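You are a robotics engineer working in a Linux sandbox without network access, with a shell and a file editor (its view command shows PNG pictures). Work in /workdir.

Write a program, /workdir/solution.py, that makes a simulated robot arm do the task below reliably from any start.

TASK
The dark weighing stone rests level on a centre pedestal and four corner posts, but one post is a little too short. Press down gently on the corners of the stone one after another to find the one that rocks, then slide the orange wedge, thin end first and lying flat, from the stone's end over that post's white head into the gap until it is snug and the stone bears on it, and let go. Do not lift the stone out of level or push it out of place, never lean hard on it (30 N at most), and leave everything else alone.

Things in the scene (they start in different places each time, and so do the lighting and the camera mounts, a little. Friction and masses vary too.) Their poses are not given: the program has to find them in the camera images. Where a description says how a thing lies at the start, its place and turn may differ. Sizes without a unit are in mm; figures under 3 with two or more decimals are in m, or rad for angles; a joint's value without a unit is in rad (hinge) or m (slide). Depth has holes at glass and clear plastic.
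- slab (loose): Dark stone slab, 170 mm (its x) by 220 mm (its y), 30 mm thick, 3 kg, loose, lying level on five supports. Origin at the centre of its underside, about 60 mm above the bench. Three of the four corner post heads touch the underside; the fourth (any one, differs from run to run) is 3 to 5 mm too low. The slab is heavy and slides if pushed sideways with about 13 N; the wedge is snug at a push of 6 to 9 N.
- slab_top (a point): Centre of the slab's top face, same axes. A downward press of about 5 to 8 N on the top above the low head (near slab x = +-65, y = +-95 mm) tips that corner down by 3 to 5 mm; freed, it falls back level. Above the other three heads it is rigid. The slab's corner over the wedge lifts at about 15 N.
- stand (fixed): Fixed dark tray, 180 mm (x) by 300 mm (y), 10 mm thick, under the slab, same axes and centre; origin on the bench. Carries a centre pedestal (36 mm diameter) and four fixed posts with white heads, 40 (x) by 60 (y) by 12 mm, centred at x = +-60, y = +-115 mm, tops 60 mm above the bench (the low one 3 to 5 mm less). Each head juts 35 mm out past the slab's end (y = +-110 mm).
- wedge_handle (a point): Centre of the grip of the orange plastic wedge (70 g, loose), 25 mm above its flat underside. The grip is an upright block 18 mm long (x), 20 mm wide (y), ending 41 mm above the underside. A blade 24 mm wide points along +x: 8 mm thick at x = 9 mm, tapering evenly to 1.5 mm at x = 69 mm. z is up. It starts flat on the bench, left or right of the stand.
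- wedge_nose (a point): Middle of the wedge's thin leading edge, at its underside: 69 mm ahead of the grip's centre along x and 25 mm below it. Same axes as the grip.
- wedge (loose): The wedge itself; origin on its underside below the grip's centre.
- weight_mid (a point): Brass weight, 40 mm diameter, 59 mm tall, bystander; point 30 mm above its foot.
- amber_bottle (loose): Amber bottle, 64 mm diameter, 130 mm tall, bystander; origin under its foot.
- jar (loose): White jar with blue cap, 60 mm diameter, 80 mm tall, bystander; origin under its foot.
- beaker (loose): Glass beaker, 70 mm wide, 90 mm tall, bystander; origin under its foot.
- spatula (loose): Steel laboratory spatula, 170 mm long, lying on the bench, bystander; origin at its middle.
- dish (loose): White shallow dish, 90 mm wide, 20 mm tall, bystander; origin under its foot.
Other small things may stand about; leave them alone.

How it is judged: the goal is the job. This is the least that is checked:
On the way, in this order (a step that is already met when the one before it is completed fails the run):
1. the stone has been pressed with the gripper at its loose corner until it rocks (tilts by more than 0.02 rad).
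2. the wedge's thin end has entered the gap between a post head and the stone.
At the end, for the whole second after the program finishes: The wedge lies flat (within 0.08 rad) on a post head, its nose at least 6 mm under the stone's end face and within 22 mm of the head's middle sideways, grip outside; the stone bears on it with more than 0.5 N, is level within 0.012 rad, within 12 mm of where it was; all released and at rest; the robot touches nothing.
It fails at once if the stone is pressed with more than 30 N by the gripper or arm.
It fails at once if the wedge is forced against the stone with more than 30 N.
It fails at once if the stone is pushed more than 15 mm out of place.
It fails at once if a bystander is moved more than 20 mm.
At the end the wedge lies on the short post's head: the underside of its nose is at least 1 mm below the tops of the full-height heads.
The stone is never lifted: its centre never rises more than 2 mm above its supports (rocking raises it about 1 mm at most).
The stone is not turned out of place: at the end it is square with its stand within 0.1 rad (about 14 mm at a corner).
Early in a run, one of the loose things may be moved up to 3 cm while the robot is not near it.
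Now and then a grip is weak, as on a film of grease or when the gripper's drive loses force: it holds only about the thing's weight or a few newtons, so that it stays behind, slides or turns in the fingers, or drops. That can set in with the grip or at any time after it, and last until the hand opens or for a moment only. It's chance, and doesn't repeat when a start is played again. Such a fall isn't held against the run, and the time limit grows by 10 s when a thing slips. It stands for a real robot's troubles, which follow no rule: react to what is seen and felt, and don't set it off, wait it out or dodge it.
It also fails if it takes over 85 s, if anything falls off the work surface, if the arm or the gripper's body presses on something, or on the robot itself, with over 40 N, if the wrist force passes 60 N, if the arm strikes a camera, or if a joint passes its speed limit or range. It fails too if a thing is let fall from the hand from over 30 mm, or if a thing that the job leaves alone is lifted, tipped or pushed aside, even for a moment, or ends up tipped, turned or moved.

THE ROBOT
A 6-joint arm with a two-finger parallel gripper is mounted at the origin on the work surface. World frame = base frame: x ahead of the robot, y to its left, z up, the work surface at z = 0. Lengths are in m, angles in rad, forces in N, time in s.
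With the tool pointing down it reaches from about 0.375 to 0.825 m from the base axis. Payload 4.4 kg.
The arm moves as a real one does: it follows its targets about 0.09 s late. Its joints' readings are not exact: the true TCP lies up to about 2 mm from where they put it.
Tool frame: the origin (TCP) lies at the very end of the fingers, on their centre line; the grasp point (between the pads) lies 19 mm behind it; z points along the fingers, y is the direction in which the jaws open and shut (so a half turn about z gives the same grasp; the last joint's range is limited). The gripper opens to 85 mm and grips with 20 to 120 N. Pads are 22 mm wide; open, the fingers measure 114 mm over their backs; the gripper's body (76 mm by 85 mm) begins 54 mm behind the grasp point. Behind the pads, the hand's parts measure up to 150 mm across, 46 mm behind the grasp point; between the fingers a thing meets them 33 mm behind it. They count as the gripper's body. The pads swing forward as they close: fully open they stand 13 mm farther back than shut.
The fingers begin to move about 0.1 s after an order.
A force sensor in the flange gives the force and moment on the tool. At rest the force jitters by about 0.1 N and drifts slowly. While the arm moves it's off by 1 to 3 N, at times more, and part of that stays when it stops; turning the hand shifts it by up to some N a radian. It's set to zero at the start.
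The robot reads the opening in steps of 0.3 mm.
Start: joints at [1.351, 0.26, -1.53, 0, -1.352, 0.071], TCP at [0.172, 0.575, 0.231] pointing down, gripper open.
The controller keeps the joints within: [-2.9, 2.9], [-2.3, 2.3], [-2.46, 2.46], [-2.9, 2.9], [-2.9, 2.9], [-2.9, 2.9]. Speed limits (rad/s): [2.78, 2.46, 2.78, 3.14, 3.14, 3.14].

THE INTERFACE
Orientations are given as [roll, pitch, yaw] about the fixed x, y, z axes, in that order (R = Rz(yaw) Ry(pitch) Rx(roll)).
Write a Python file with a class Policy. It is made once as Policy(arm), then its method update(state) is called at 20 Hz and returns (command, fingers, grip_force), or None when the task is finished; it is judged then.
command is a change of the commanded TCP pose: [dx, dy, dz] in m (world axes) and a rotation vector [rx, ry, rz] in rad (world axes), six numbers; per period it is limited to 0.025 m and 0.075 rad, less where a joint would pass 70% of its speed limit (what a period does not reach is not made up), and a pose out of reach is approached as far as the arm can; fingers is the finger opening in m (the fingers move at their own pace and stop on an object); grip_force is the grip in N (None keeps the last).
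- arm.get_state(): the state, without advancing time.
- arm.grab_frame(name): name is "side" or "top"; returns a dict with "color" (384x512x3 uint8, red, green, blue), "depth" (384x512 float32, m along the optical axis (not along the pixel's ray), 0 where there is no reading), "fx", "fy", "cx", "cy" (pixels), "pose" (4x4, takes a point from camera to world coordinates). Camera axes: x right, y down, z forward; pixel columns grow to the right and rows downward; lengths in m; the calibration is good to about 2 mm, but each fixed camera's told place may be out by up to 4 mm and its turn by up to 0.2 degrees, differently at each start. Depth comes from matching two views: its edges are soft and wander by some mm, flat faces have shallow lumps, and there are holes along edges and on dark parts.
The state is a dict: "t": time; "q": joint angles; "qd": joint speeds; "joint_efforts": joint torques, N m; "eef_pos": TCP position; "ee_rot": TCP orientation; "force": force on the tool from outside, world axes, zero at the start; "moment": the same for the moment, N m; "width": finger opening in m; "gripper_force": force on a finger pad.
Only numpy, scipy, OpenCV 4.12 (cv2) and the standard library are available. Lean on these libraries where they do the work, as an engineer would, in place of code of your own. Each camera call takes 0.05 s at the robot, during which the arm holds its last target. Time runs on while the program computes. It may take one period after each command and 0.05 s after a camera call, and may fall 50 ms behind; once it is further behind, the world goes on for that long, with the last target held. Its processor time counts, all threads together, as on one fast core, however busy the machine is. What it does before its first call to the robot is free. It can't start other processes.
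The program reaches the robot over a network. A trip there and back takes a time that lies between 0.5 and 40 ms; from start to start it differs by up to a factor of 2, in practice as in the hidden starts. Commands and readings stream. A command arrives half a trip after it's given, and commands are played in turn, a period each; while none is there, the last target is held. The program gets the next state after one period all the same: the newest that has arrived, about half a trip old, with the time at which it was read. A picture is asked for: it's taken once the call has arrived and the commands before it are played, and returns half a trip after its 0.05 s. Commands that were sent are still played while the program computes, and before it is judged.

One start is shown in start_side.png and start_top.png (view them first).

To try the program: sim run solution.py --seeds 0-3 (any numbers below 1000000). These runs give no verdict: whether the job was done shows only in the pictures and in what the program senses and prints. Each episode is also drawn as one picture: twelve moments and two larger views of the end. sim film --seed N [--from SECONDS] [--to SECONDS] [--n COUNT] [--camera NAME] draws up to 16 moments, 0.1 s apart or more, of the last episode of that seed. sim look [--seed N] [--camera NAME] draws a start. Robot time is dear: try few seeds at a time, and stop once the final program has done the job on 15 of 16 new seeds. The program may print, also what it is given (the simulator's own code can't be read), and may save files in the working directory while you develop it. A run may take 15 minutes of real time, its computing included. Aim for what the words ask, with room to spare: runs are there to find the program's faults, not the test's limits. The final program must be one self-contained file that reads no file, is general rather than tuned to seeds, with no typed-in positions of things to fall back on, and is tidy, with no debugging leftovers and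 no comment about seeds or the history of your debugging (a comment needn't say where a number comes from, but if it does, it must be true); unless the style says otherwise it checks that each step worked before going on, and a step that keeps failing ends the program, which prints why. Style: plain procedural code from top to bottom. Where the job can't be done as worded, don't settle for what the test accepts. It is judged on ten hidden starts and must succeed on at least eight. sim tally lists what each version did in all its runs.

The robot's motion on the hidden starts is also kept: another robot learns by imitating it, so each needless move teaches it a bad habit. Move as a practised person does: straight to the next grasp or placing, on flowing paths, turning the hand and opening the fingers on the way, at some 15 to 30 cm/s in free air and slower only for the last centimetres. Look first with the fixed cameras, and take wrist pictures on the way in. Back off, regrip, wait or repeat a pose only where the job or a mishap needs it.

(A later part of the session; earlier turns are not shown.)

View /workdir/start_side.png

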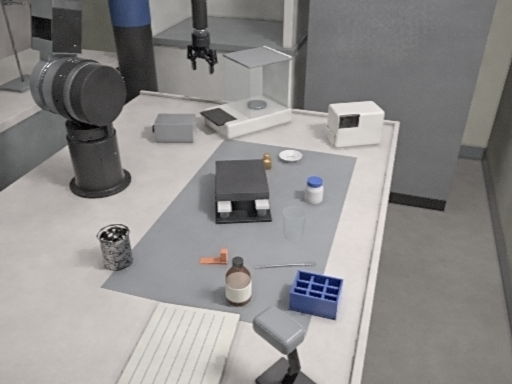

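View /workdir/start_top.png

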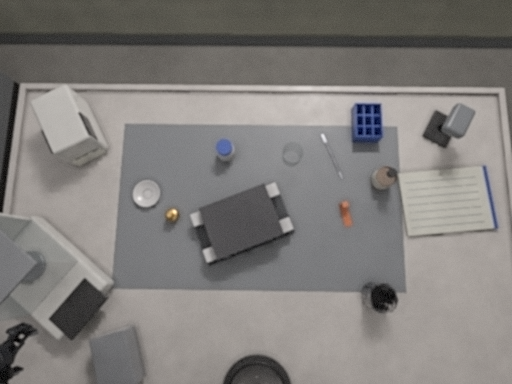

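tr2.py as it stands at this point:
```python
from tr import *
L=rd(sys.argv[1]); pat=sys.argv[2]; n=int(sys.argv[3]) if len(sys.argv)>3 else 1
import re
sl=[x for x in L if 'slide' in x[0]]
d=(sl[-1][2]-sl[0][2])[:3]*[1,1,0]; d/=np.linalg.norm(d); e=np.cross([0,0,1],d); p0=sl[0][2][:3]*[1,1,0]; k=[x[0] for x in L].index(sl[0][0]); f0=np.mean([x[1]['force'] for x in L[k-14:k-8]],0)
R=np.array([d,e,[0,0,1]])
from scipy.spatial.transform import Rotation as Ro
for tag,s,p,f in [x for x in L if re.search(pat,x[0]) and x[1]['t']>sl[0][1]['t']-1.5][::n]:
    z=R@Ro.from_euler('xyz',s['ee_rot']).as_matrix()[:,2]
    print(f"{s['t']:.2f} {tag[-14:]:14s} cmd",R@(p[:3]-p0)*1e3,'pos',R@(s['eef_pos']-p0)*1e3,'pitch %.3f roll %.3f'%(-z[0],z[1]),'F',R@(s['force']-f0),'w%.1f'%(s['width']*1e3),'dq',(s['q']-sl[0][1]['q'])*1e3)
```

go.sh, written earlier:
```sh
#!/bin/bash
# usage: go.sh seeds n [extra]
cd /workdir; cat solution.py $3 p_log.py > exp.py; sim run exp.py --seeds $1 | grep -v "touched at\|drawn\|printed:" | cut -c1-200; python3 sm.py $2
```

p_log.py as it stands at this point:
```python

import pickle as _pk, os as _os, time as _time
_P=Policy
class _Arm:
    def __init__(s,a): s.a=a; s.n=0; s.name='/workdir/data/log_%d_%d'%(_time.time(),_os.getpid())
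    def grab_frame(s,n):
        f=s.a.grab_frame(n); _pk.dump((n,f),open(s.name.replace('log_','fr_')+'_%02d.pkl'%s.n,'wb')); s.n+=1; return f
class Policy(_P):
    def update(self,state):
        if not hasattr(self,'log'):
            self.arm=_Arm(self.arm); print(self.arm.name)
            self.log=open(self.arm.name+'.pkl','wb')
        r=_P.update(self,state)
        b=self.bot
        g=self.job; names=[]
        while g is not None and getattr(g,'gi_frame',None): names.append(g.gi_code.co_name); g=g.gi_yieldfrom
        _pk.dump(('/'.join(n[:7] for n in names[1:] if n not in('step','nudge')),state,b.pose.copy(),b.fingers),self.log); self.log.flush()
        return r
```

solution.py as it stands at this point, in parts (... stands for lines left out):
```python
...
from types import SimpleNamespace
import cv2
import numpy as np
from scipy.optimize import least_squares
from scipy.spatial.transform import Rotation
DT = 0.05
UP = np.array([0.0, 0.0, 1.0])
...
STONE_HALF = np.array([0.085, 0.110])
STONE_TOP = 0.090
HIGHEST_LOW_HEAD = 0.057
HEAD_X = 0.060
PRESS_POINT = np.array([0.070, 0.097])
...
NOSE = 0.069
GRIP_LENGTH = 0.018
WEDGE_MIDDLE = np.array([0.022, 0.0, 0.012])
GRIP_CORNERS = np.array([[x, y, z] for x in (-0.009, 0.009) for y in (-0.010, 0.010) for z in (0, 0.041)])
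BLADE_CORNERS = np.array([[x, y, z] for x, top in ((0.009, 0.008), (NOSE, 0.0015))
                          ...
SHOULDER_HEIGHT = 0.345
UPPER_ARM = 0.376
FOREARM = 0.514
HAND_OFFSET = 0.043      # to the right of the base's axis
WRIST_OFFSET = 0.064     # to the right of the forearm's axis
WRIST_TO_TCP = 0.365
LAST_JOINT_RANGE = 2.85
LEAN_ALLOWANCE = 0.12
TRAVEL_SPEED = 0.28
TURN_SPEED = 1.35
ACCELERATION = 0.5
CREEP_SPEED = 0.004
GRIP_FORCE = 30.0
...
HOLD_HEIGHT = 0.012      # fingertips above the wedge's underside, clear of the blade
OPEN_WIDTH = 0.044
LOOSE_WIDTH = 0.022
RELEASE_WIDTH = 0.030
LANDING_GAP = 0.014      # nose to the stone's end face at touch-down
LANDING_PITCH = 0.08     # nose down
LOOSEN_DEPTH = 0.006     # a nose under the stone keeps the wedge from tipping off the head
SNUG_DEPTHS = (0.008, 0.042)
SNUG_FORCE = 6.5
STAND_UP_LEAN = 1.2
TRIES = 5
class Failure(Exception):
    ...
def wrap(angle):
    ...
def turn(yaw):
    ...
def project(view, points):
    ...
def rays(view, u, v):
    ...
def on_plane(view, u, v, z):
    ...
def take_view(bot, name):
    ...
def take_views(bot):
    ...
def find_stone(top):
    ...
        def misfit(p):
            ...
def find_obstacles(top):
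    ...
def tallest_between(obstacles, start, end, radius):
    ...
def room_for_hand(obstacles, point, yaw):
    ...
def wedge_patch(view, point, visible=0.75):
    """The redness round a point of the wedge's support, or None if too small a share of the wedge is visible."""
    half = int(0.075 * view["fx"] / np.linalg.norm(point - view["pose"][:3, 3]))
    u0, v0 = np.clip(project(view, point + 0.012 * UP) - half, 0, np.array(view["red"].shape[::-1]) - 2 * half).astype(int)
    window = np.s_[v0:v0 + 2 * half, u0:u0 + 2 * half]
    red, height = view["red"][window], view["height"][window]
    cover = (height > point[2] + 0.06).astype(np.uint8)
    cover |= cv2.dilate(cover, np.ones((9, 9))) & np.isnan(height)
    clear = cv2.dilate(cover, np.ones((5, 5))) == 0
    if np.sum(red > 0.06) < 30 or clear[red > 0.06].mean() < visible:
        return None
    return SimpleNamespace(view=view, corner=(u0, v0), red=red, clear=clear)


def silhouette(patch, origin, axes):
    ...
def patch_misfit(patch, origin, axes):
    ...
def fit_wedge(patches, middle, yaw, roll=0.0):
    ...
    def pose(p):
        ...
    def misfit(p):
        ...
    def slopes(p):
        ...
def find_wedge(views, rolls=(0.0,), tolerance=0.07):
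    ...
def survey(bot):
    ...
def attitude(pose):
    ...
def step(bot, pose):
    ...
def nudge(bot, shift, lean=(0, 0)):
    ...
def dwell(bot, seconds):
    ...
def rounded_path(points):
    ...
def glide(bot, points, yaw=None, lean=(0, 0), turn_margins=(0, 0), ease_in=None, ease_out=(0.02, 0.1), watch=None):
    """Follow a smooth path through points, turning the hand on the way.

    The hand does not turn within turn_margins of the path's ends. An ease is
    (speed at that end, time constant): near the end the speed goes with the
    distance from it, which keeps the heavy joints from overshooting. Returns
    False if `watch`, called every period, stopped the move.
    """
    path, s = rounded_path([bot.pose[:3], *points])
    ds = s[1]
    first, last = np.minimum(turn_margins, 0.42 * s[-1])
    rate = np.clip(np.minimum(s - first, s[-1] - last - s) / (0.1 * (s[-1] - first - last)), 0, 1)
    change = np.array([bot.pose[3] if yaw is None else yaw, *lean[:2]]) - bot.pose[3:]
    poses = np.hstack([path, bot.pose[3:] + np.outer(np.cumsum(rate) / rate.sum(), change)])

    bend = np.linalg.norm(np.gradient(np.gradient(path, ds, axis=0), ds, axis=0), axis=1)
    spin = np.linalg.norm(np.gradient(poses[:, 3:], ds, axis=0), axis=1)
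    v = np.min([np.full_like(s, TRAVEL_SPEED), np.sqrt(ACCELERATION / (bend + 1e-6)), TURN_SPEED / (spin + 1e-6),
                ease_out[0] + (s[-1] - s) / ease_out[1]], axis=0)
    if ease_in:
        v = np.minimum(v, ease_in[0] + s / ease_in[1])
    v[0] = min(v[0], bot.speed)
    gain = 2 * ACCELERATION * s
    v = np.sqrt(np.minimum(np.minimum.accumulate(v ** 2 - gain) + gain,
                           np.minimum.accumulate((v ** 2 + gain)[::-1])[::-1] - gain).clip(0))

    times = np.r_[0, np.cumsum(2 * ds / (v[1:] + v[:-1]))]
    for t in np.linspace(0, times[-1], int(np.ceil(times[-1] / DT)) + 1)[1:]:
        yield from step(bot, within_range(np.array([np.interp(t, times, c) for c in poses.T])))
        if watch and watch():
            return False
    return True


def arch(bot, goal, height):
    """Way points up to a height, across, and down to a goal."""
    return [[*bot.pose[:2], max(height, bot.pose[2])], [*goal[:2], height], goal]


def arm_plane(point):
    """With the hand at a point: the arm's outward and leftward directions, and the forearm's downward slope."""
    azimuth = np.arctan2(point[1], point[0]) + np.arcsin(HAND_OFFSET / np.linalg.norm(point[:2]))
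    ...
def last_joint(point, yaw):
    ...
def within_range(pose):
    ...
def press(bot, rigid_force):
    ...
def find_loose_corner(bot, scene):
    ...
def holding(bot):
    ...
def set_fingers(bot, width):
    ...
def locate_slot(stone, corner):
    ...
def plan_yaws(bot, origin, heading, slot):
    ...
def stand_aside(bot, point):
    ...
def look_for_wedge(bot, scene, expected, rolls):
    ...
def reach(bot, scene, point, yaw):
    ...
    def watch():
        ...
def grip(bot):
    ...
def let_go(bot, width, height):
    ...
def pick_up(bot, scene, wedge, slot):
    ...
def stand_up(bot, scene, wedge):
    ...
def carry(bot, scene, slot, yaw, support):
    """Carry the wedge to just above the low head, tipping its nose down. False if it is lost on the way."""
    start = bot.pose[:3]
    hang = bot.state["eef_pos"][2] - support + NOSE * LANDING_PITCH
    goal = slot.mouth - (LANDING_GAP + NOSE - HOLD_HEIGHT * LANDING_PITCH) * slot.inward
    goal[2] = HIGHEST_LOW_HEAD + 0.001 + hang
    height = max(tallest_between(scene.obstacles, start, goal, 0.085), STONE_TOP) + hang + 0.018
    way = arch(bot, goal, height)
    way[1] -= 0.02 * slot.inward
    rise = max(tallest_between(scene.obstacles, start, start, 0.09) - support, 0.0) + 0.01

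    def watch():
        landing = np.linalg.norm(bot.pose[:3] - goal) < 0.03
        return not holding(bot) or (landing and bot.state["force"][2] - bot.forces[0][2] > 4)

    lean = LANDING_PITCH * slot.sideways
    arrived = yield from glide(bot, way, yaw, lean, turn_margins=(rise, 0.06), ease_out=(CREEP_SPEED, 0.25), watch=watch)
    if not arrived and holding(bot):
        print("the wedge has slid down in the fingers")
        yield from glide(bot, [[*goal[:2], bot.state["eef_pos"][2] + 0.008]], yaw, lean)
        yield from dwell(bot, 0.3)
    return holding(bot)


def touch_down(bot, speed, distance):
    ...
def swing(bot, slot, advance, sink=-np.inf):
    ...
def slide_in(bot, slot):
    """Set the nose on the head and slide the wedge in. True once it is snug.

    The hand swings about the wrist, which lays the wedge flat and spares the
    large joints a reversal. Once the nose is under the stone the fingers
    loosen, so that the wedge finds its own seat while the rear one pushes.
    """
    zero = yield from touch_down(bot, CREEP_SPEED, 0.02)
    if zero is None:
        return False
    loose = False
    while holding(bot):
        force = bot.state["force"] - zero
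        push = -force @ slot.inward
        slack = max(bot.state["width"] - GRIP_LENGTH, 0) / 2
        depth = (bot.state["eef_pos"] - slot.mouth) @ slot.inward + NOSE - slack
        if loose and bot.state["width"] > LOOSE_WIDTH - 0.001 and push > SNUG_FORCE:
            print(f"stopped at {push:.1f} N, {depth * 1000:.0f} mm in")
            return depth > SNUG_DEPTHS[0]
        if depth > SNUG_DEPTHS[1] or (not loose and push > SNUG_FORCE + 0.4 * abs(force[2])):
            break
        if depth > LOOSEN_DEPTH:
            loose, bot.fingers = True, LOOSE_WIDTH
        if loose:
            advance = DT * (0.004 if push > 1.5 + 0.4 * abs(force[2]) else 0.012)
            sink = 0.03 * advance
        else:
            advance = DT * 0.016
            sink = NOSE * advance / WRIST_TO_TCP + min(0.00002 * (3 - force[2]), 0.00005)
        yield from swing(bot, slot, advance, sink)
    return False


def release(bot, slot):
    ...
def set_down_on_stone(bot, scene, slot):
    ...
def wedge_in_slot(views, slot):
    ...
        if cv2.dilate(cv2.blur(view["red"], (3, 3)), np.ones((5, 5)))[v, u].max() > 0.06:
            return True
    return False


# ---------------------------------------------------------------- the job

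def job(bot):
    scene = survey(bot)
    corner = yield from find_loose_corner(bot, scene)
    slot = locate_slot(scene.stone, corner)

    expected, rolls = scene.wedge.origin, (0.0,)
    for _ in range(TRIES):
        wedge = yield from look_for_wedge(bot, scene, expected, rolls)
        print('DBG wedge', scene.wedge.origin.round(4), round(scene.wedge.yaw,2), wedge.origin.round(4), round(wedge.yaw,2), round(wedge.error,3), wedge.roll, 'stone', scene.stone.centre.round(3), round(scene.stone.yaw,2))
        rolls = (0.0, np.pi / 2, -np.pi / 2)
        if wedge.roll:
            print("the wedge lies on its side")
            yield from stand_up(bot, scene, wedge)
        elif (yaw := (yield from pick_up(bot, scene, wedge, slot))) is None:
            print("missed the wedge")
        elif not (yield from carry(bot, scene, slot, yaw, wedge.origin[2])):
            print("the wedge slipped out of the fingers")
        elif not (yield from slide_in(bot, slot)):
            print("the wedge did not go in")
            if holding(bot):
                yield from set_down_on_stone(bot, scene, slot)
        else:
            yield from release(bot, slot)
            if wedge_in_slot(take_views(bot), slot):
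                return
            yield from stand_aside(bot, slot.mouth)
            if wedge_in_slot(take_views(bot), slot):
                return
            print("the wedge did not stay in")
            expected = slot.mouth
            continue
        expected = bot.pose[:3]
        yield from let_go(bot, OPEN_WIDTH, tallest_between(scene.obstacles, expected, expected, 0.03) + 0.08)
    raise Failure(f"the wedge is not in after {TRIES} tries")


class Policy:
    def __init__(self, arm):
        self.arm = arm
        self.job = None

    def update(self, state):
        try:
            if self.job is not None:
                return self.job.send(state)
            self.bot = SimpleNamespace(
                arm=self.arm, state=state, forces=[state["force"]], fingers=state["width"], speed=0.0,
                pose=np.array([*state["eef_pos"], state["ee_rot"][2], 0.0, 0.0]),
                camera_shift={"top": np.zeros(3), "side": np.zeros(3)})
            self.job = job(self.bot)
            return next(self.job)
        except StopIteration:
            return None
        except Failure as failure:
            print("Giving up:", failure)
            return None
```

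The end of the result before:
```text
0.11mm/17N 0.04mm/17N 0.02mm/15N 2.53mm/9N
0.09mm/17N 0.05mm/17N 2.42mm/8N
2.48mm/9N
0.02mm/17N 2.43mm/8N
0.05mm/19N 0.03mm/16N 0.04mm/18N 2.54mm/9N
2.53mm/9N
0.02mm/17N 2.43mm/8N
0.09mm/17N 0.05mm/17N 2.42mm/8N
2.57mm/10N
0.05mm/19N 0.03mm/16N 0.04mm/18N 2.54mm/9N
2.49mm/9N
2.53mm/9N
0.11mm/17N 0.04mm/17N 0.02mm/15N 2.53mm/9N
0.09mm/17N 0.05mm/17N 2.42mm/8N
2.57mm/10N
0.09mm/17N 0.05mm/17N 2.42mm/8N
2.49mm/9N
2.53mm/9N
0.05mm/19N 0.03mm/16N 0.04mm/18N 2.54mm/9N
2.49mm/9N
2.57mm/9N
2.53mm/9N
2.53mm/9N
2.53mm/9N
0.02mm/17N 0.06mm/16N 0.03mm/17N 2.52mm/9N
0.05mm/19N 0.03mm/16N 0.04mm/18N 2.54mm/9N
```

```bash
cd /workdir && python3 - <<'E'
import re
s=open('solution.py').read()
s=re.sub(r"        print\('DBG.*\n","",s)
a=s.index("def job(bot):"); 
s=s[:a]+'''def job(arm, state):
    """Find the loose corner, then fetch the wedge and slide it in, starting over from a fresh look after a mishap."""
    bot = SimpleNamespace(
        arm=arm, state=state, forces=[state["force"]], fingers=state["width"], speed=0.0,
        pose=np.array([*state["eef_pos"], state["ee_rot"][2], 0.0, 0.0]),
        camera_shift={"top": np.zeros(3), "side": np.zeros(3)})
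'''+s[a+len("def job(bot):\n"):]
a=s.index("class Policy:")
s=s[:a]+'''class Policy:
    def __init__(self, arm):
        self.arm = arm
        self.job = None

    def update(self, state):
        try:
            if self.job is None:
                self.job = job(self.arm, state)
                return next(self.job)
            return self.job.send(state)
        except StopIteration:
            return None
        except Failure as failure:
            print("Giving up:", failure)
            return None
'''
s=s.replace('''            if wedge_in_slot(take_views(bot), slot):
                return
            yield from stand_aside(bot, slot.mouth)
            if wedge_in_slot(take_views(bot), slot):
                return
''','''            if (yield from confirm_in_slot(bot, slot)):
                print("the wedge is in")
                return
''')
s=s.replace('''    return False


# ---------------------------------------------------------------- the job''','''    return False


def confirm_in_slot(bot, slot):
    """Check that the wedge has stayed in, moving the arm out of the view only if it has to."""
    if wedge_in_slot(take_views(bot), slot):
        return True
    yield from stand_aside(bot, slot.mouth)
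    return wedge_in_slot(take_views(bot), slot)


# ---------------------------------------------------------------- the job''')
open('solution.py','w').write(s)
p=open('p_log.py').read()
p=p.replace("        b=self.bot\n","        if self.job.gi_frame: self.bot=self.job.gi_frame.f_locals['bot']\n        b=self.bot\n")
open('p_log.py','w').write(p)
E
python3 -m pyflakes solution.py 2>&1 | head; for c in $(grep -oE '^[A-Z_]+' solution.py | sort -u) $(grep -oP '^def \K\w+' solution.py); do n=$(grep -cw $c solution.py); [ $n -lt 2 ] && echo unused $c; done; awk 'length>120{print FILENAME": "FNR": "length}' solution.py; sed -n '650,$p' solution.py
```

```text
solution.py: 164: 123
solution.py: 560: 121
            return True
    return False


def confirm_in_slot(bot, slot):
    """Check that the wedge has stayed in, moving the arm out of the view only if it has to."""
    if wedge_in_slot(take_views(bot), slot):
        return True
    yield from stand_aside(bot, slot.mouth)
    return wedge_in_slot(take_views(bot), slot)


# ---------------------------------------------------------------- the job

def job(arm, state):
    """Find the loose corner, then fetch the wedge and slide it in, starting over from a fresh look after a mishap."""
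    bot = SimpleNamespace(
        arm=arm, state=state, forces=[state["force"]], fingers=state["width"], speed=0.0,
        pose=np.array([*state["eef_pos"], state["ee_rot"][2], 0.0, 0.0]),
        camera_shift={"top": np.zeros(3), "side": np.zeros(3)})
    scene = survey(bot)
    corner = yield from find_loose_corner(bot, scene)
    slot = locate_slot(scene.stone, corner)

    expected, rolls = scene.wedge.origin, (0.0,)
    for _ in range(TRIES):
        wedge = yield from look_for_wedge(bot, scene, expected, rolls)
        rolls = (0.0, np.pi / 2, -np.pi / 2)
        if wedge.roll:
            print("the wedge lies on its side")
            yield from stand_up(bot, scene, wedge)
        elif (yaw := (yield from pick_up(bot, scene, wedge, slot))) is None:
            print("missed the wedge")
        elif not (yield from carry(bot, scene, slot, yaw, wedge.origin[2])):
            print("the wedge slipped out of the fingers")
        elif not (yield from slide_in(bot, slot)):
            print("the wedge did not go in")
            if holding(bot):
                yield from set_down_on_stone(bot, scene, slot)
        else:
            yield from release(bot, slot)
            if (yield from confirm_in_slot(bot, slot)):
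                print("the wedge is in")
                return
            print("the wedge did not stay in")
            expected = slot.mouth
            continue
        expected = bot.pose[:3]
        yield from let_go(bot, OPEN_WIDTH, tallest_between(scene.obstacles, expected, expected, 0.03) + 0.08)
    raise Failure(f"the wedge is not in after {TRIES} tries")


class Policy:
    def __init__(self, arm):
        self.arm = arm
        self.job = None

    def update(self, state):
        try:
            if self.job is None:
                self.job = job(self.arm, state)
                return next(self.job)
            return self.job.send(state)
        except StopIteration:
            return None
        except Failure as failure:
            print("Giving up:", failure)
            return None
```

```bash
cd /workdir && python3 - <<'E'
s=open('solution.py').read()
s=s.replace('''    u0, v0 = np.clip(project(view, point + 0.012 * UP) - half, 0, np.array(view["red"].shape[::-1]) - 2 * half).astype(int)
''','''    size = np.array(view["red"].shape[::-1])
    u0, v0 = np.clip(project(view, point + 0.012 * UP) - half, 0, size - 2 * half).astype(int)
''')
s=s.replace('''turn_margins=(rise, 0.06), ease_out=(CREEP_SPEED, 0.25), watch=watch)''','''turn_margins=(rise, 0.06),
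                               ease_out=(CREEP_SPEED, 0.25), watch=watch)''')
open('solution.py','w').write(s)
E
sim run solution.py --seeds 100-103
```

```text
seed 100: ran (20.67 s)
  peaks (forces smoothed over 0.04 s; joint_speed as a share of its limit): {'wrist_N': 12.39, 'joint_speed': 0.48}
  printed:
    corner [-1  1]: touched at 88.9 mm, gave 2.4 mm
    the wedge has slid down in the fingers
    stopped at 6.7 N, 16 mm in
    the wedge is in
seed 101: ran (17.43 s)
  peaks (forces smoothed over 0.04 s; joint_speed as a share of its limit): {'wrist_N': 11.08, 'joint_speed': 0.46}
  printed:
    corner [-1  1]: touched at 88.7 mm, gave 2.2 mm
    stopped at 7.1 N, 19 mm in
    the wedge is in
seed 102: ran (28.14 s)
  peaks (forces smoothed over 0.04 s; joint_speed as a share of its limit): {'wrist_N': 18.69, 'joint_speed': 0.35}
  printed:
    corner [-1  1]: touched at 88.9 mm, gave 0.0 mm
    corner [1 1]: touched at 88.6 mm, gave 0.0 mm
    corner [ 1 -1]: touched at 88.7 mm, gave 0.0 mm
    corner [-1 -1]: touched at 89.0 mm, gave 2.3 mm
    stopped at 6.7 N, 21 mm in
    the wedge is in
seed 103: ran (27.47 s)
  peaks (forces smoothed over 0.04 s; joint_speed as a share of its limit): {'wrist_N': 16.9, 'joint_speed': 0.31}
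  printed:
    corner [-1  1]: touched at 88.8 mm, gave 0.0 mm
    corner [1 1]: touched at 88.5 mm, gave 0.0 mm
    corner [ 1 -1]: touched at 88.5 mm, gave 0.0 mm
    corner [-1 -1]: touched at 88.7 mm, gave 2.3 mm
    stopped at 6.6 N, 20 mm in
    the wedge is in
seed 100 drawn, picture: /workdir/pics/film_55_100.png
seed 101 drawn, picture: /workdir/pics/film_55_101.png
seed 102 drawn, picture: /workdir/pics/film_55_102.png
seed 103 drawn, picture: /workdir/pics/film_55_103.png
4 run
```

View /workdir/pics/film_55_100.png

View /workdir/pics/film_55_102.png

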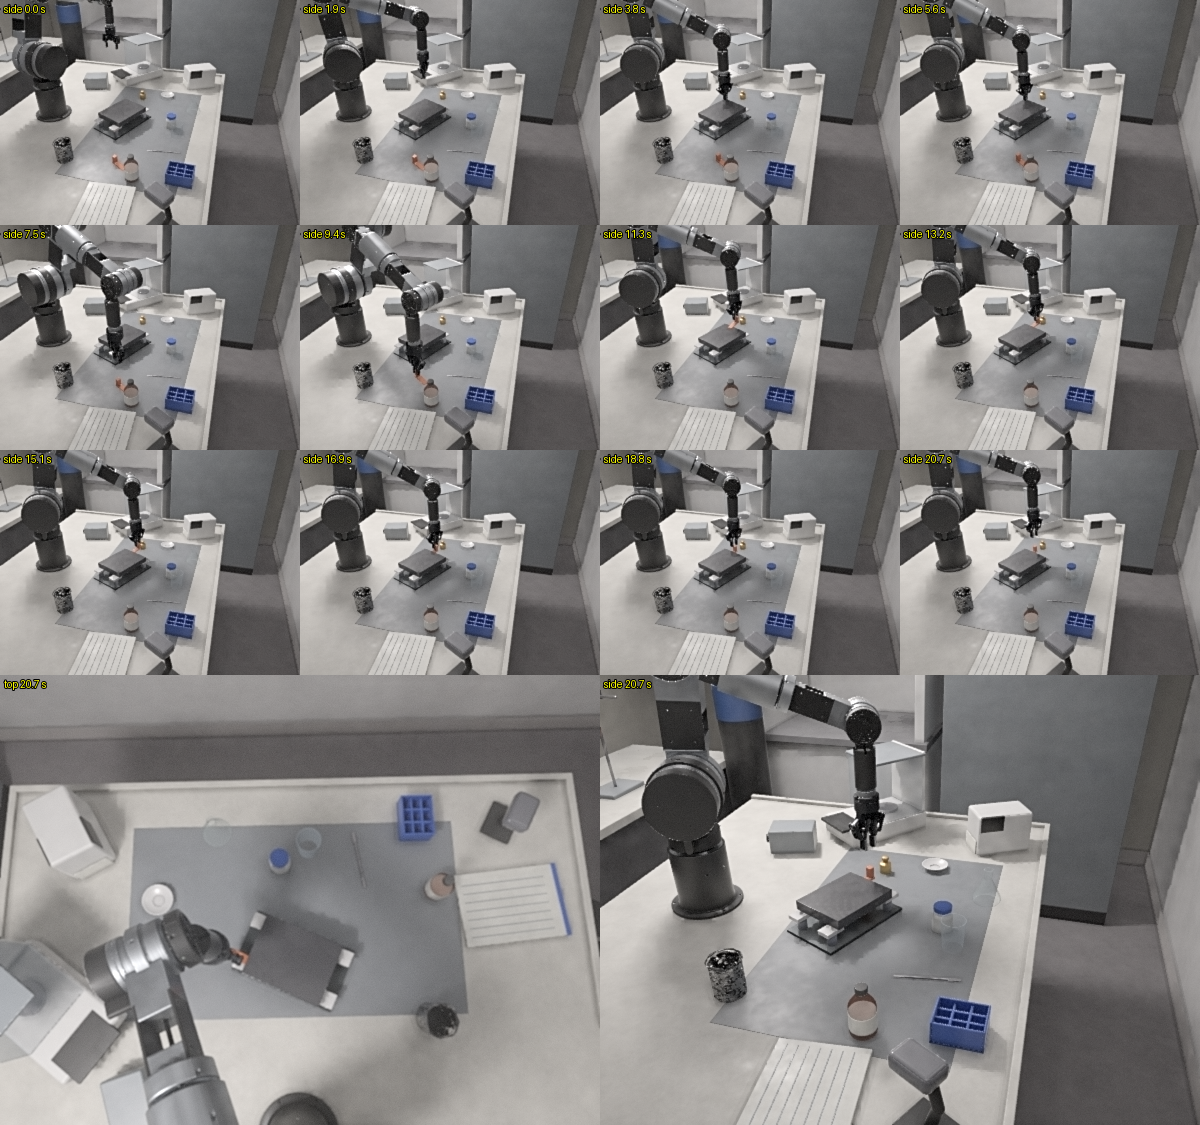

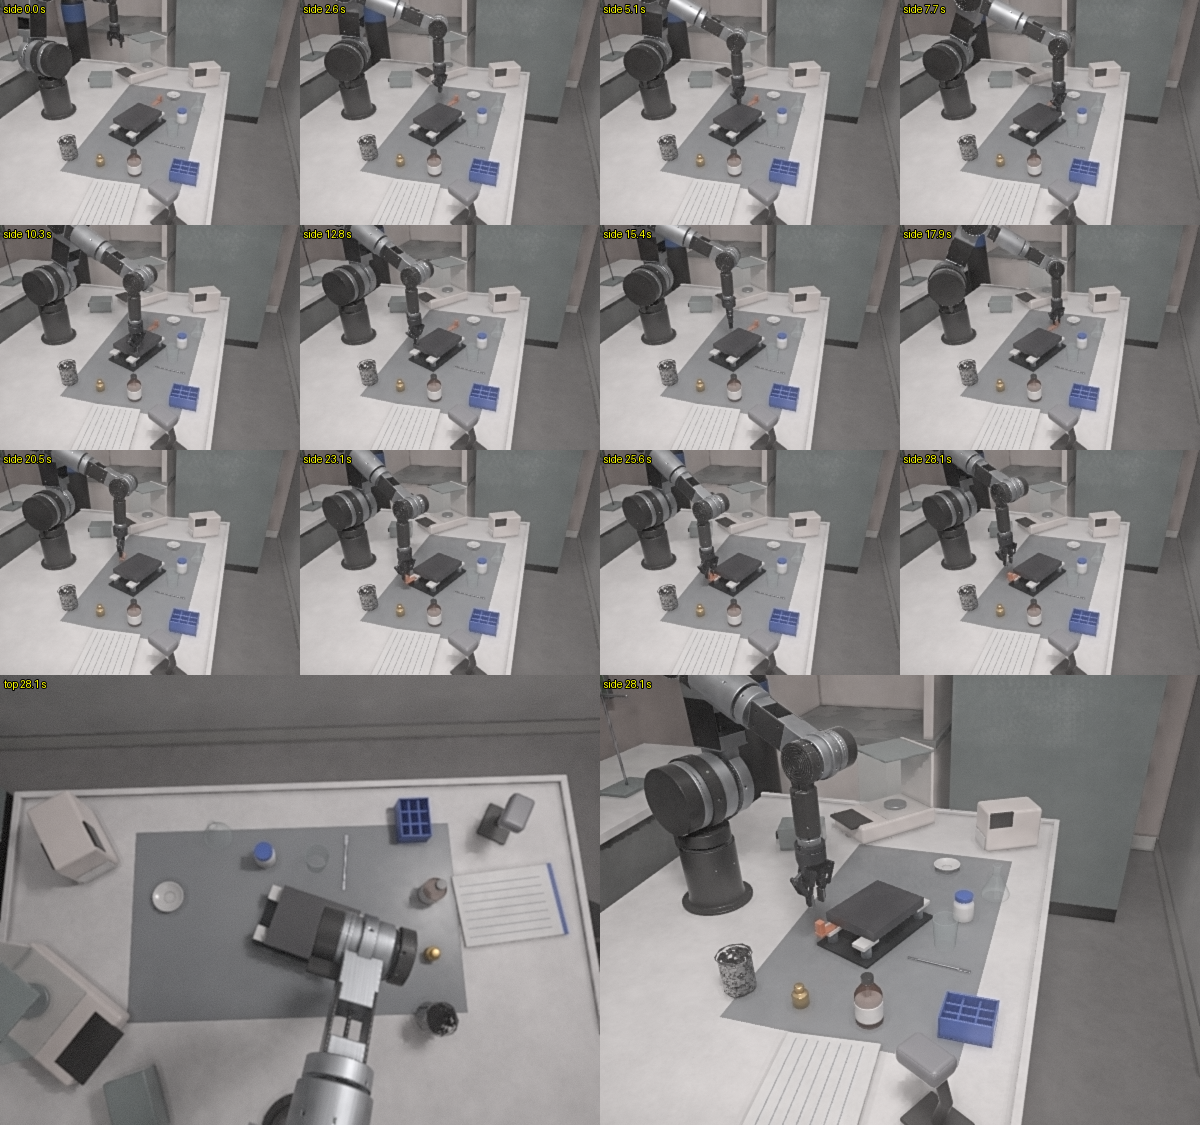

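```bash
cd /workdir && sim film --seed 100 --from 9 --to 15 --n 16 --camera top; ./go.sh 100 1;  python3 tr2.py $(ls data/log_* | tail -1) 'carry|touch' 2; ls -t pics | head -3
```

```text
picture: /workdir/pics/part_5_100.png
seed 100: ran (18.62 s)
  peaks (forces smoothed over 0.04 s; joint_speed as a share of its limit): {'wrist_N': 12.39, 'joint_speed': 0.48}
    /workdir/data/log_1799216241_15861
    stopped at 7.0 N, 16 mm in
    the wedge is in
1 run
1799216241_15861 P(10N 1.9s) pick_up@5.4 carry@8.8 slide_i@12.7(held Fz 2.4 H 1.3; loose Fz 0.5..3.4 H 7.6 end Fz 3.4) release@15.9(1.5) @17.2 q6max 1.50 end err [2.0 1.5 1.9]
11.27 carry/glide    cmd [ 53.2  41.5 138.4] pos [ 86.9  60.4 143.8] pitch 0.068 roll 0.007 F [-1.0 -0.2 -0.4] w17.7 dq [-203.5  -93.6   38.2   -5.3 -147.8 -369.2]
11.37 carry/glide    cmd [ 32.0  29.7 138.4] pos [ 63.3  46.2 143.9] pitch 0.072 roll 0.007 F [ 0.6  0.8 -0.4] w17.7 dq [-151.0  -93.6   38.2   -4.4 -142.4 -242.4]
11.47 carry/glide    cmd [ 15.4  20.1 136.5] pos [ 42.3  31.7 143.4] pitch 0.075 roll 0.006 F [-0.7  1.1  1.0] w17.7 dq [-101.8  -92.3   38.4   -4.2 -137.8 -137.3]
11.57 carry/glide    cmd [  4.1  12.8 131.1] pos [ 24.1  20.2 142.2] pitch 0.077 roll 0.005 F [-1.3  0.3  0.6] w17.7 dq [ -61.1  -85.9   42.5   -4.2 -132.3  -68.8]
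11.67 carry/glide    cmd [ -2.8   7.4 123.0] pos [  9.5  12.5 138.8] pitch 0.080 roll 0.006 F [-0.5 -1.6 -1.0] w17.7 dq [ -30.9  -75.0   47.0   -4.2 -121.8  -29.9]
11.77 carry/glide    cmd [ -5.8   3.4 111.9] pos [ -0.6   8.1 131.9] pitch 0.083 roll 0.008 F [-0.2  0.0 -0.0] w17.7 dq [ -11.3  -60.8   47.3   -4.2 -103.5   -8.1]
11.87 carry/glide    cmd [ -5.6   1.3 100.6] pos [ -8.0   7.1 122.9] pitch 0.087 roll 0.011 F [-0.0 -0.3  0.9] w17.7 dq [ -0.1 -43.2  46.8  -4.2 -79.8   3.6]
11.97 carry/glide    cmd [-4.2  0.5 93.0] pos [ -9.0   5.3 109.4] pitch 0.085 roll 0.010 F [-1.4  0.4  0.9] w17.7 dq [  4.2 -25.2  37.4  -4.3 -54.4   7.5]
12.07 carry/glide    cmd [-2.9  0.2 87.9] pos [-4.3  1.3 95.3] pitch 0.076 roll 0.003 F [-0.3  0.2 -0.2] w17.7 dq [  4.4 -11.9  21.5  -4.2 -35.8   7.6]
12.17 carry/glide    cmd [-1.9  0.1 84.5] pos [-1.9 -1.6 87.2] pitch 0.074 roll -0.000 F [ 0.3 -0.3  0.8] w17.7 dq [  4.4  -5.8  10.7  -2.2 -23.0   7.5]
12.27 carry/glide    cmd [-1.2  0.1 82.3] pos [-2.4 -1.3 85.1] pitch 0.077 roll 0.002 F [0.4 0.1 0.3] w17.7 dq [  4.4  -4.8   7.0  -1.5 -14.3   5.2]
12.37 carry/glide    cmd [-0.7  0.0 80.8] pos [-3.4 -0.5 84.6] pitch 0.081 roll 0.005 F [0.0 0.4 0.0] w17.7 dq [ 4.4 -4.8  5.7 -0.9 -8.6  3.2]
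12.47 carry/glide    cmd [-0.4  0.0 79.8] pos [-3.2 -0.1 83.7] pitch 0.082 roll 0.006 F [-0.2 -0.0  0.4] w17.7 dq [ 3.4 -4.5  3.8 -0.5 -4.8  1.8]
12.57 carry/glide    cmd [-0.2  0.0 79.1] pos [-2.0 -0.1 82.0] pitch 0.082 roll 0.005 F [-0.1  0.4 -0.0] w17.7 dq [ 1.7 -3.0  1.7 -0.2 -2.3  0.9]
12.67 carry/glide    cmd [ 0.0  0.0 78.6] pos [-0.9 -0.1 80.3] pitch 0.080 roll 0.004 F [-0.3 -0.0 -0.1] w17.7 dq [ 0.4 -0.9  0.4 -0.1 -0.6  0.2]
12.77 lide_i/touch_d cmd [ 0.0  0.0 78.2] pos [-0.4 -0.2 79.2] pitch 0.080 roll 0.003 F [ 0.2  0.3 -0.2] w17.7 dq [-0.3  0.7 -0.2  0.1  0.5 -0.2]
12.87 lide_i/touch_d cmd [ 0.0  0.0 77.8] pos [-0.3 -0.1 78.8] pitch 0.080 roll 0.003 F [-0.3  0.2  0.1] w17.7 dq [-0.5  1.3 -0.5  0.1  1.4 -0.4]
12.97 lide_i/touch_d cmd [ 0.0  0.0 77.4] pos [-0.4  0.0 78.6] pitch 0.080 roll 0.004 F [0.4 0.3 0.1] w17.7 dq [-0.5  1.5 -0.6  0.2  2.3 -0.5]
13.07 lide_i/touch_d cmd [ 0.0  0.0 77.0] pos [-0.5  0.1 78.3] pitch 0.080 roll 0.004 F [0.3 0.1 0.3] w17.7 dq [-0.5  1.9 -0.8  0.2  3.1 -0.6]
13.17 lide_i/touch_d cmd [ 0.0  0.0 76.6] pos [-0.4  0.0 77.9] pitch 0.080 roll 0.004 F [0.0 0.1 0.2] w17.7 dq [-0.5  2.5 -1.1  0.3  3.9 -0.7]
13.27 lide_i/touch_d cmd [ 0.0  0.0 76.2] pos [-0.4 -0.0 77.4] pitch 0.080 roll 0.004 F [-0.0  0.0  0.8] w17.7 dq [-0.5  3.2 -1.4  0.3  4.7 -0.8]
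film_56_100.png
part_5_100.png
film_55_103.png
```

View /workdir/pics/part_5_100.png

```bash
cd /workdir && sim run solution.py --seeds 104-107
```

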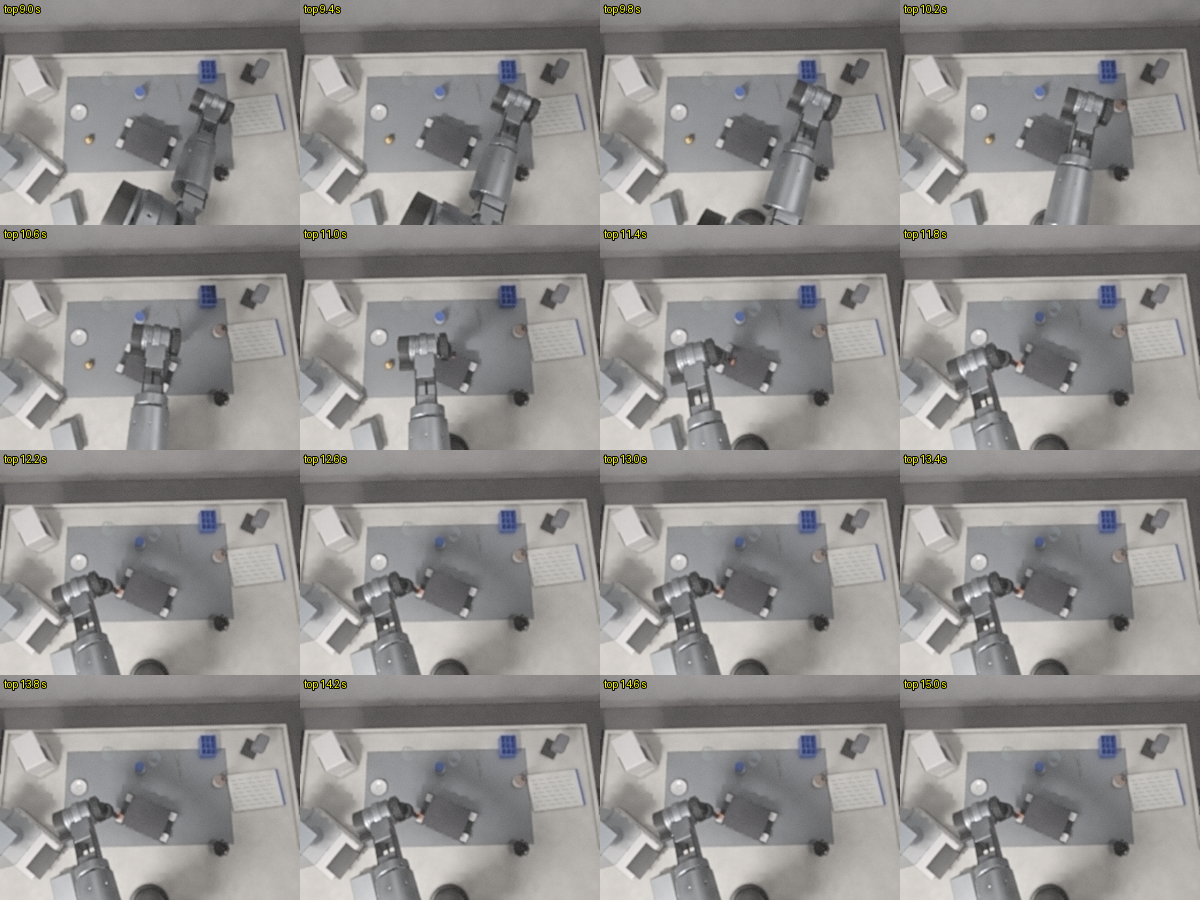

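```text
seed 104: ran (20.14 s)
  peaks (forces smoothed over 0.04 s; joint_speed as a share of its limit): {'wrist_N': 16.33, 'joint_speed': 0.29}
  printed:
    corner [-1  1]: touched at 88.7 mm, gave 0.1 mm
    corner [1 1]: touched at 88.3 mm, gave 2.4 mm
    stopped at 6.9 N, 18 mm in
    the wedge is in
seed 105: ran (20.02 s)
  peaks (forces smoothed over 0.04 s; joint_speed as a share of its limit): {'wrist_N': 17.34, 'joint_speed': 0.54}
  printed:
    corner [-1  1]: touched at 88.8 mm, gave 0.0 mm
    corner [1 1]: touched at 88.4 mm, gave 2.2 mm
    stopped at 7.0 N, 21 mm in
    the wedge is in
seed 106: ran (19.47 s)
  peaks (forces smoothed over 0.04 s; joint_speed as a share of its limit): {'wrist_N': 12.61, 'joint_speed': 0.46}
  printed:
    corner [-1  1]: touched at 88.5 mm, gave 2.2 mm
    stopped at 7.2 N, 16 mm in
    the wedge is in
seed 107: ran (19.17 s)
  peaks (forces smoothed over 0.04 s; joint_speed as a share of its limit): {'wrist_N': 17.48, 'joint_speed': 0.24}
  printed:
    corner [-1  1]: touched at 88.7 mm, gave 2.2 mm
    stopped at 7.2 N, 25 mm in
    the wedge is in
seed 104 drawn, picture: /workdir/pics/film_60_104.png
seed 105 drawn, picture: /workdir/pics/film_60_105.png
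seed 106 drawn, picture: /workdir/pics/film_60_106.png
seed 107 drawn, picture: /workdir/pics/film_60_107.png
4 run
```

```bash
cd /workdir && sim run solution.py --seeds 108-111 | grep -v drawn; cat > mo.py <<'E'
import sys,glob,os,cv2,numpy as np
rows=[]
for s in sys.argv[1:]:
    f=max(glob.glob(f'pics/film_*_{s}.png'),key=os.path.getmtime); im=cv2.imread(f)[675:]
    t=np.hstack([im[110:400,100:500],im[110:400,700:1100]]); cv2.putText(t,s,(5,20),0,.7,(0,255,255),2); rows.append(t)
cv2.imwrite('a.png',np.vstack([np.hstack(rows[i:i+2]) for i in range(0,len(rows),2)]))
E
python3 mo.py 101 103 104 105 106 107 108 109 110 111
```

```text
seed 108: ran (26.37 s)
  peaks (forces smoothed over 0.04 s; joint_speed as a share of its limit): {'wrist_N': 18.42, 'joint_speed': 0.37}
  printed:
    corner [-1  1]: touched at 89.0 mm, gave 0.0 mm
    corner [1 1]: touched at 88.7 mm, gave 0.0 mm
    corner [ 1 -1]: touched at 88.7 mm, gave 2.2 mm
    stopped at 7.6 N, 22 mm in
    the wedge is in
seed 109: ran (19.22 s)
  peaks (forces smoothed over 0.04 s; joint_speed as a share of its limit): {'wrist_N': 11.89, 'joint_speed': 0.52}
  printed:
    corner [-1  1]: touched at 89.1 mm, gave 2.2 mm
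    stopped at 7.1 N, 29 mm in
    the wedge is in
seed 110: ran (19.92 s)
  peaks (forces smoothed over 0.04 s; joint_speed as a share of its limit): {'wrist_N': 11.49, 'joint_speed': 0.22}
  printed:
    corner [-1  1]: touched at 88.9 mm, gave 2.3 mm
    stopped at 6.7 N, 30 mm in
    the wedge is in
seed 111: ran (24.02 s)
  peaks (forces smoothed over 0.04 s; joint_speed as a share of its limit): {'wrist_N': 18.4, 'joint_speed': 0.29}
  printed:
    corner [-1  1]: touched at 89.0 mm, gave 0.0 mm
    corner [1 1]: touched at 88.6 mm, gave 0.0 mm
    corner [ 1 -1]: touched at 88.4 mm, gave 2.3 mm
    stopped at 6.7 N, 23 mm in
    the wedge is in
4 run
```

View /workdir/a.png

```bash
cd /workdir && sim run solution.py --seeds 112-115 | grep -v drawn
```

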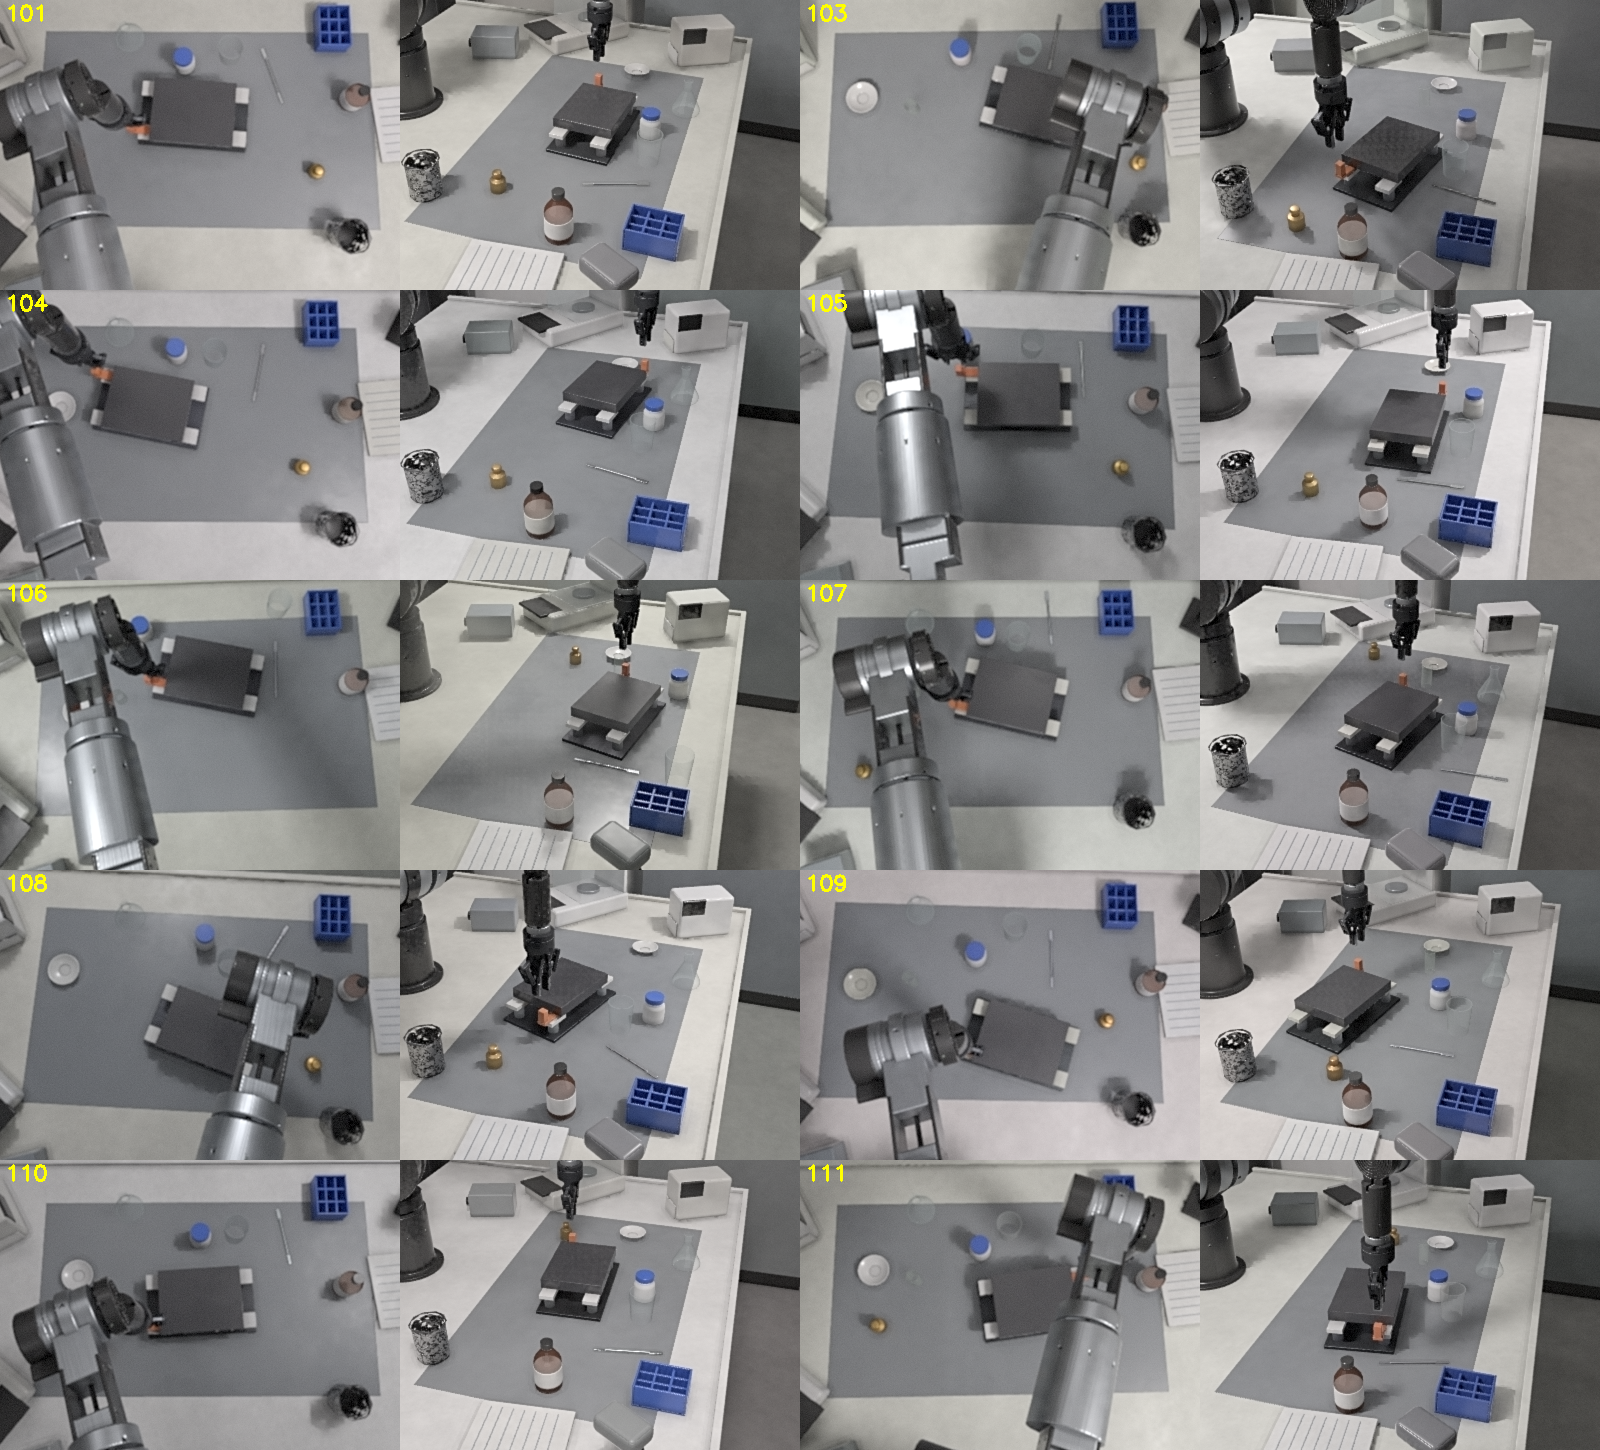

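```text
seed 112: ran (25.29 s)
  peaks (forces smoothed over 0.04 s; joint_speed as a share of its limit): {'wrist_N': 18.1, 'joint_speed': 0.24}
  printed:
    corner [-1  1]: touched at 88.8 mm, gave 0.0 mm
    corner [1 1]: touched at 88.6 mm, gave 0.0 mm
    corner [ 1 -1]: touched at 88.7 mm, gave 2.3 mm
    stopped at 7.6 N, 17 mm in
    the wedge is in
seed 113: ran (29.64 s)
  peaks (forces smoothed over 0.04 s; joint_speed as a share of its limit): {'wrist_N': 17.73, 'joint_speed': 0.43}
  printed:
    corner [-1  1]: touched at 89.0 mm, gave 0.0 mm
    corner [1 1]: touched at 88.8 mm, gave 0.1 mm
    corner [ 1 -1]: touched at 88.8 mm, gave 0.0 mm
    corner [-1 -1]: touched at 88.9 mm, gave 2.3 mm
    stopped at 6.7 N, 23 mm in
    the wedge is in
seed 114: ran (26.77 s)
  peaks (forces smoothed over 0.04 s; joint_speed as a share of its limit): {'wrist_N': 18.37, 'joint_speed': 0.41}
  printed:
    corner [-1  1]: touched at 89.1 mm, gave 0.1 mm
    corner [1 1]: touched at 88.8 mm, gave 0.0 mm
    corner [ 1 -1]: touched at 88.9 mm, gave 0.1 mm
    corner [-1 -1]: touched at 89.2 mm, gave 2.3 mm
    stopped at 7.2 N, 31 mm in
    the wedge is in
seed 115: ran (22.03 s)
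  peaks (forces smoothed over 0.04 s; joint_speed as a share of its limit): {'wrist_N': 18.21, 'joint_speed': 0.3}
  printed:
    corner [-1  1]: touched at 89.1 mm, gave 0.1 mm
    corner [1 1]: touched at 88.7 mm, gave 2.3 mm
    stopped at 7.0 N, 21 mm in
    the wedge is in
4 run
```

```bash
cd /workdir && python3 mo.py 112 113 114 115; sim tally | tail -40; grep -n "DBG\|seed\|open(" solution.py; md5sum solution.py
```

View /workdir/a.png

```text
versions 1-6: 13 runs
version 7, exp.py: 4 runs, on seeds 1-4; peak wrist force 23 N, highest fall 0 mm, largest shift of a thing to be left alone 0 mm
version 8, exp.py: 4 runs, on seeds 4-7; peak wrist force 20 N, highest fall 0 mm, largest shift of a thing to be left alone 0 mm
version 9, exp.py: 8 runs, on seeds 8-15; peak wrist force 26 N, highest fall 0 mm, largest shift of a thing to be left alone 0 mm
version 10, exp.py: 4 runs, on seeds 9,11,13,15; peak wrist force 19 N, highest fall 0 mm, largest shift of a thing to be left alone 0 mm
version 11, exp.py: 6 runs, on seeds 8-13; peak wrist force 64 N, highest fall 81 mm, largest shift of a thing to be left alone 0 mm
version 12, exp.py: 4 runs, on seeds 8,10-11,13; peak wrist force 17 N, highest fall 83 mm, largest shift of a thing to be left alone 0 mm
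version 13, exp.py: 4 runs, on seeds 8-11; peak wrist force 73 N, highest fall 2 mm, largest shift of a thing to be left alone 1 mm
version 14, exp.py: 1 runs, on seeds 11; peak wrist force 15 N, highest fall 0 mm, largest shift of a thing to be left alone 0 mm
version 15, exp.py: 2 runs, on seeds 11-12; peak wrist force 18 N, highest fall 1 mm, largest shift of a thing to be left alone 0 mm
version 16, exp.py: 1 runs, on seeds 9; peak wrist force 18 N, highest fall 0 mm, largest shift of a thing to be left alone 0 mm
version 17, solution.py as it stands: 16 runs, on seeds 100-115; peak wrist force 19 N, highest fall 0 mm, largest shift of a thing to be left alone 0 mm
version 18, exp.py: 1 runs, on seeds 100; peak wrist force 12 N, highest fall 0 mm, largest shift of a thing to be left alone 0 mm
3bc67465536db9d0d0cfedcc96f3f6d7  solution.py
```

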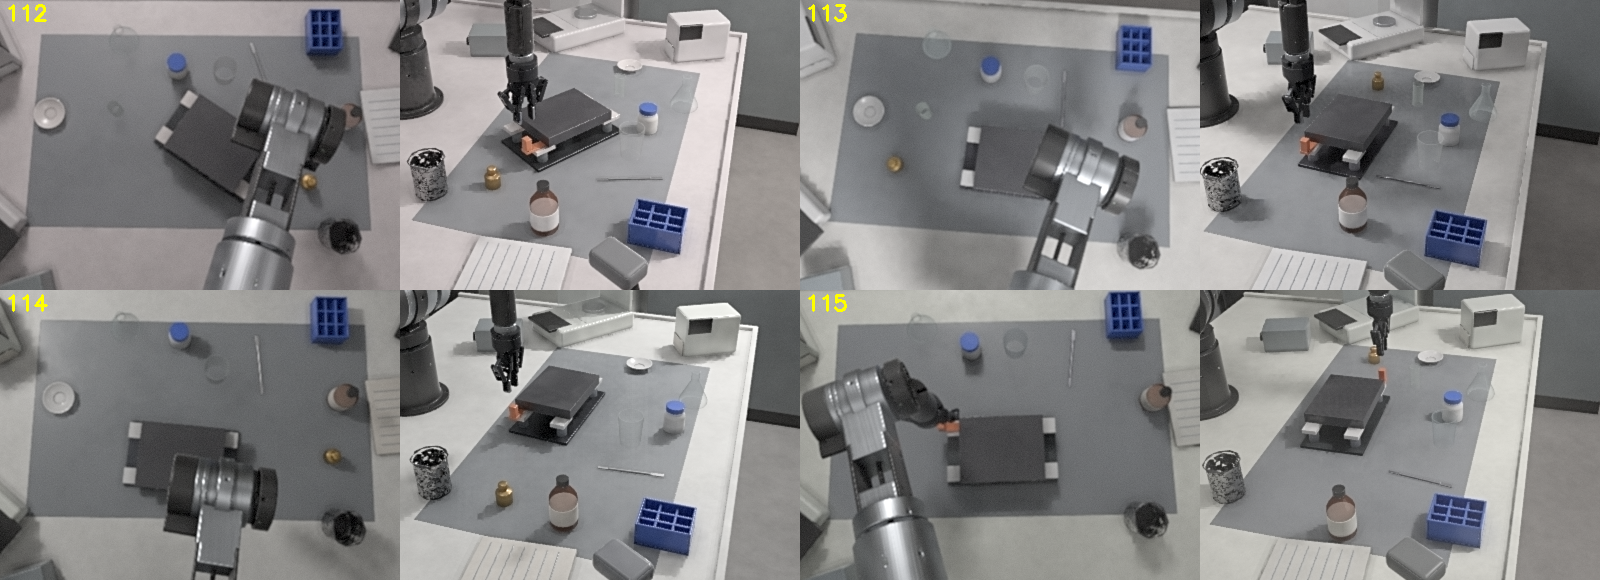

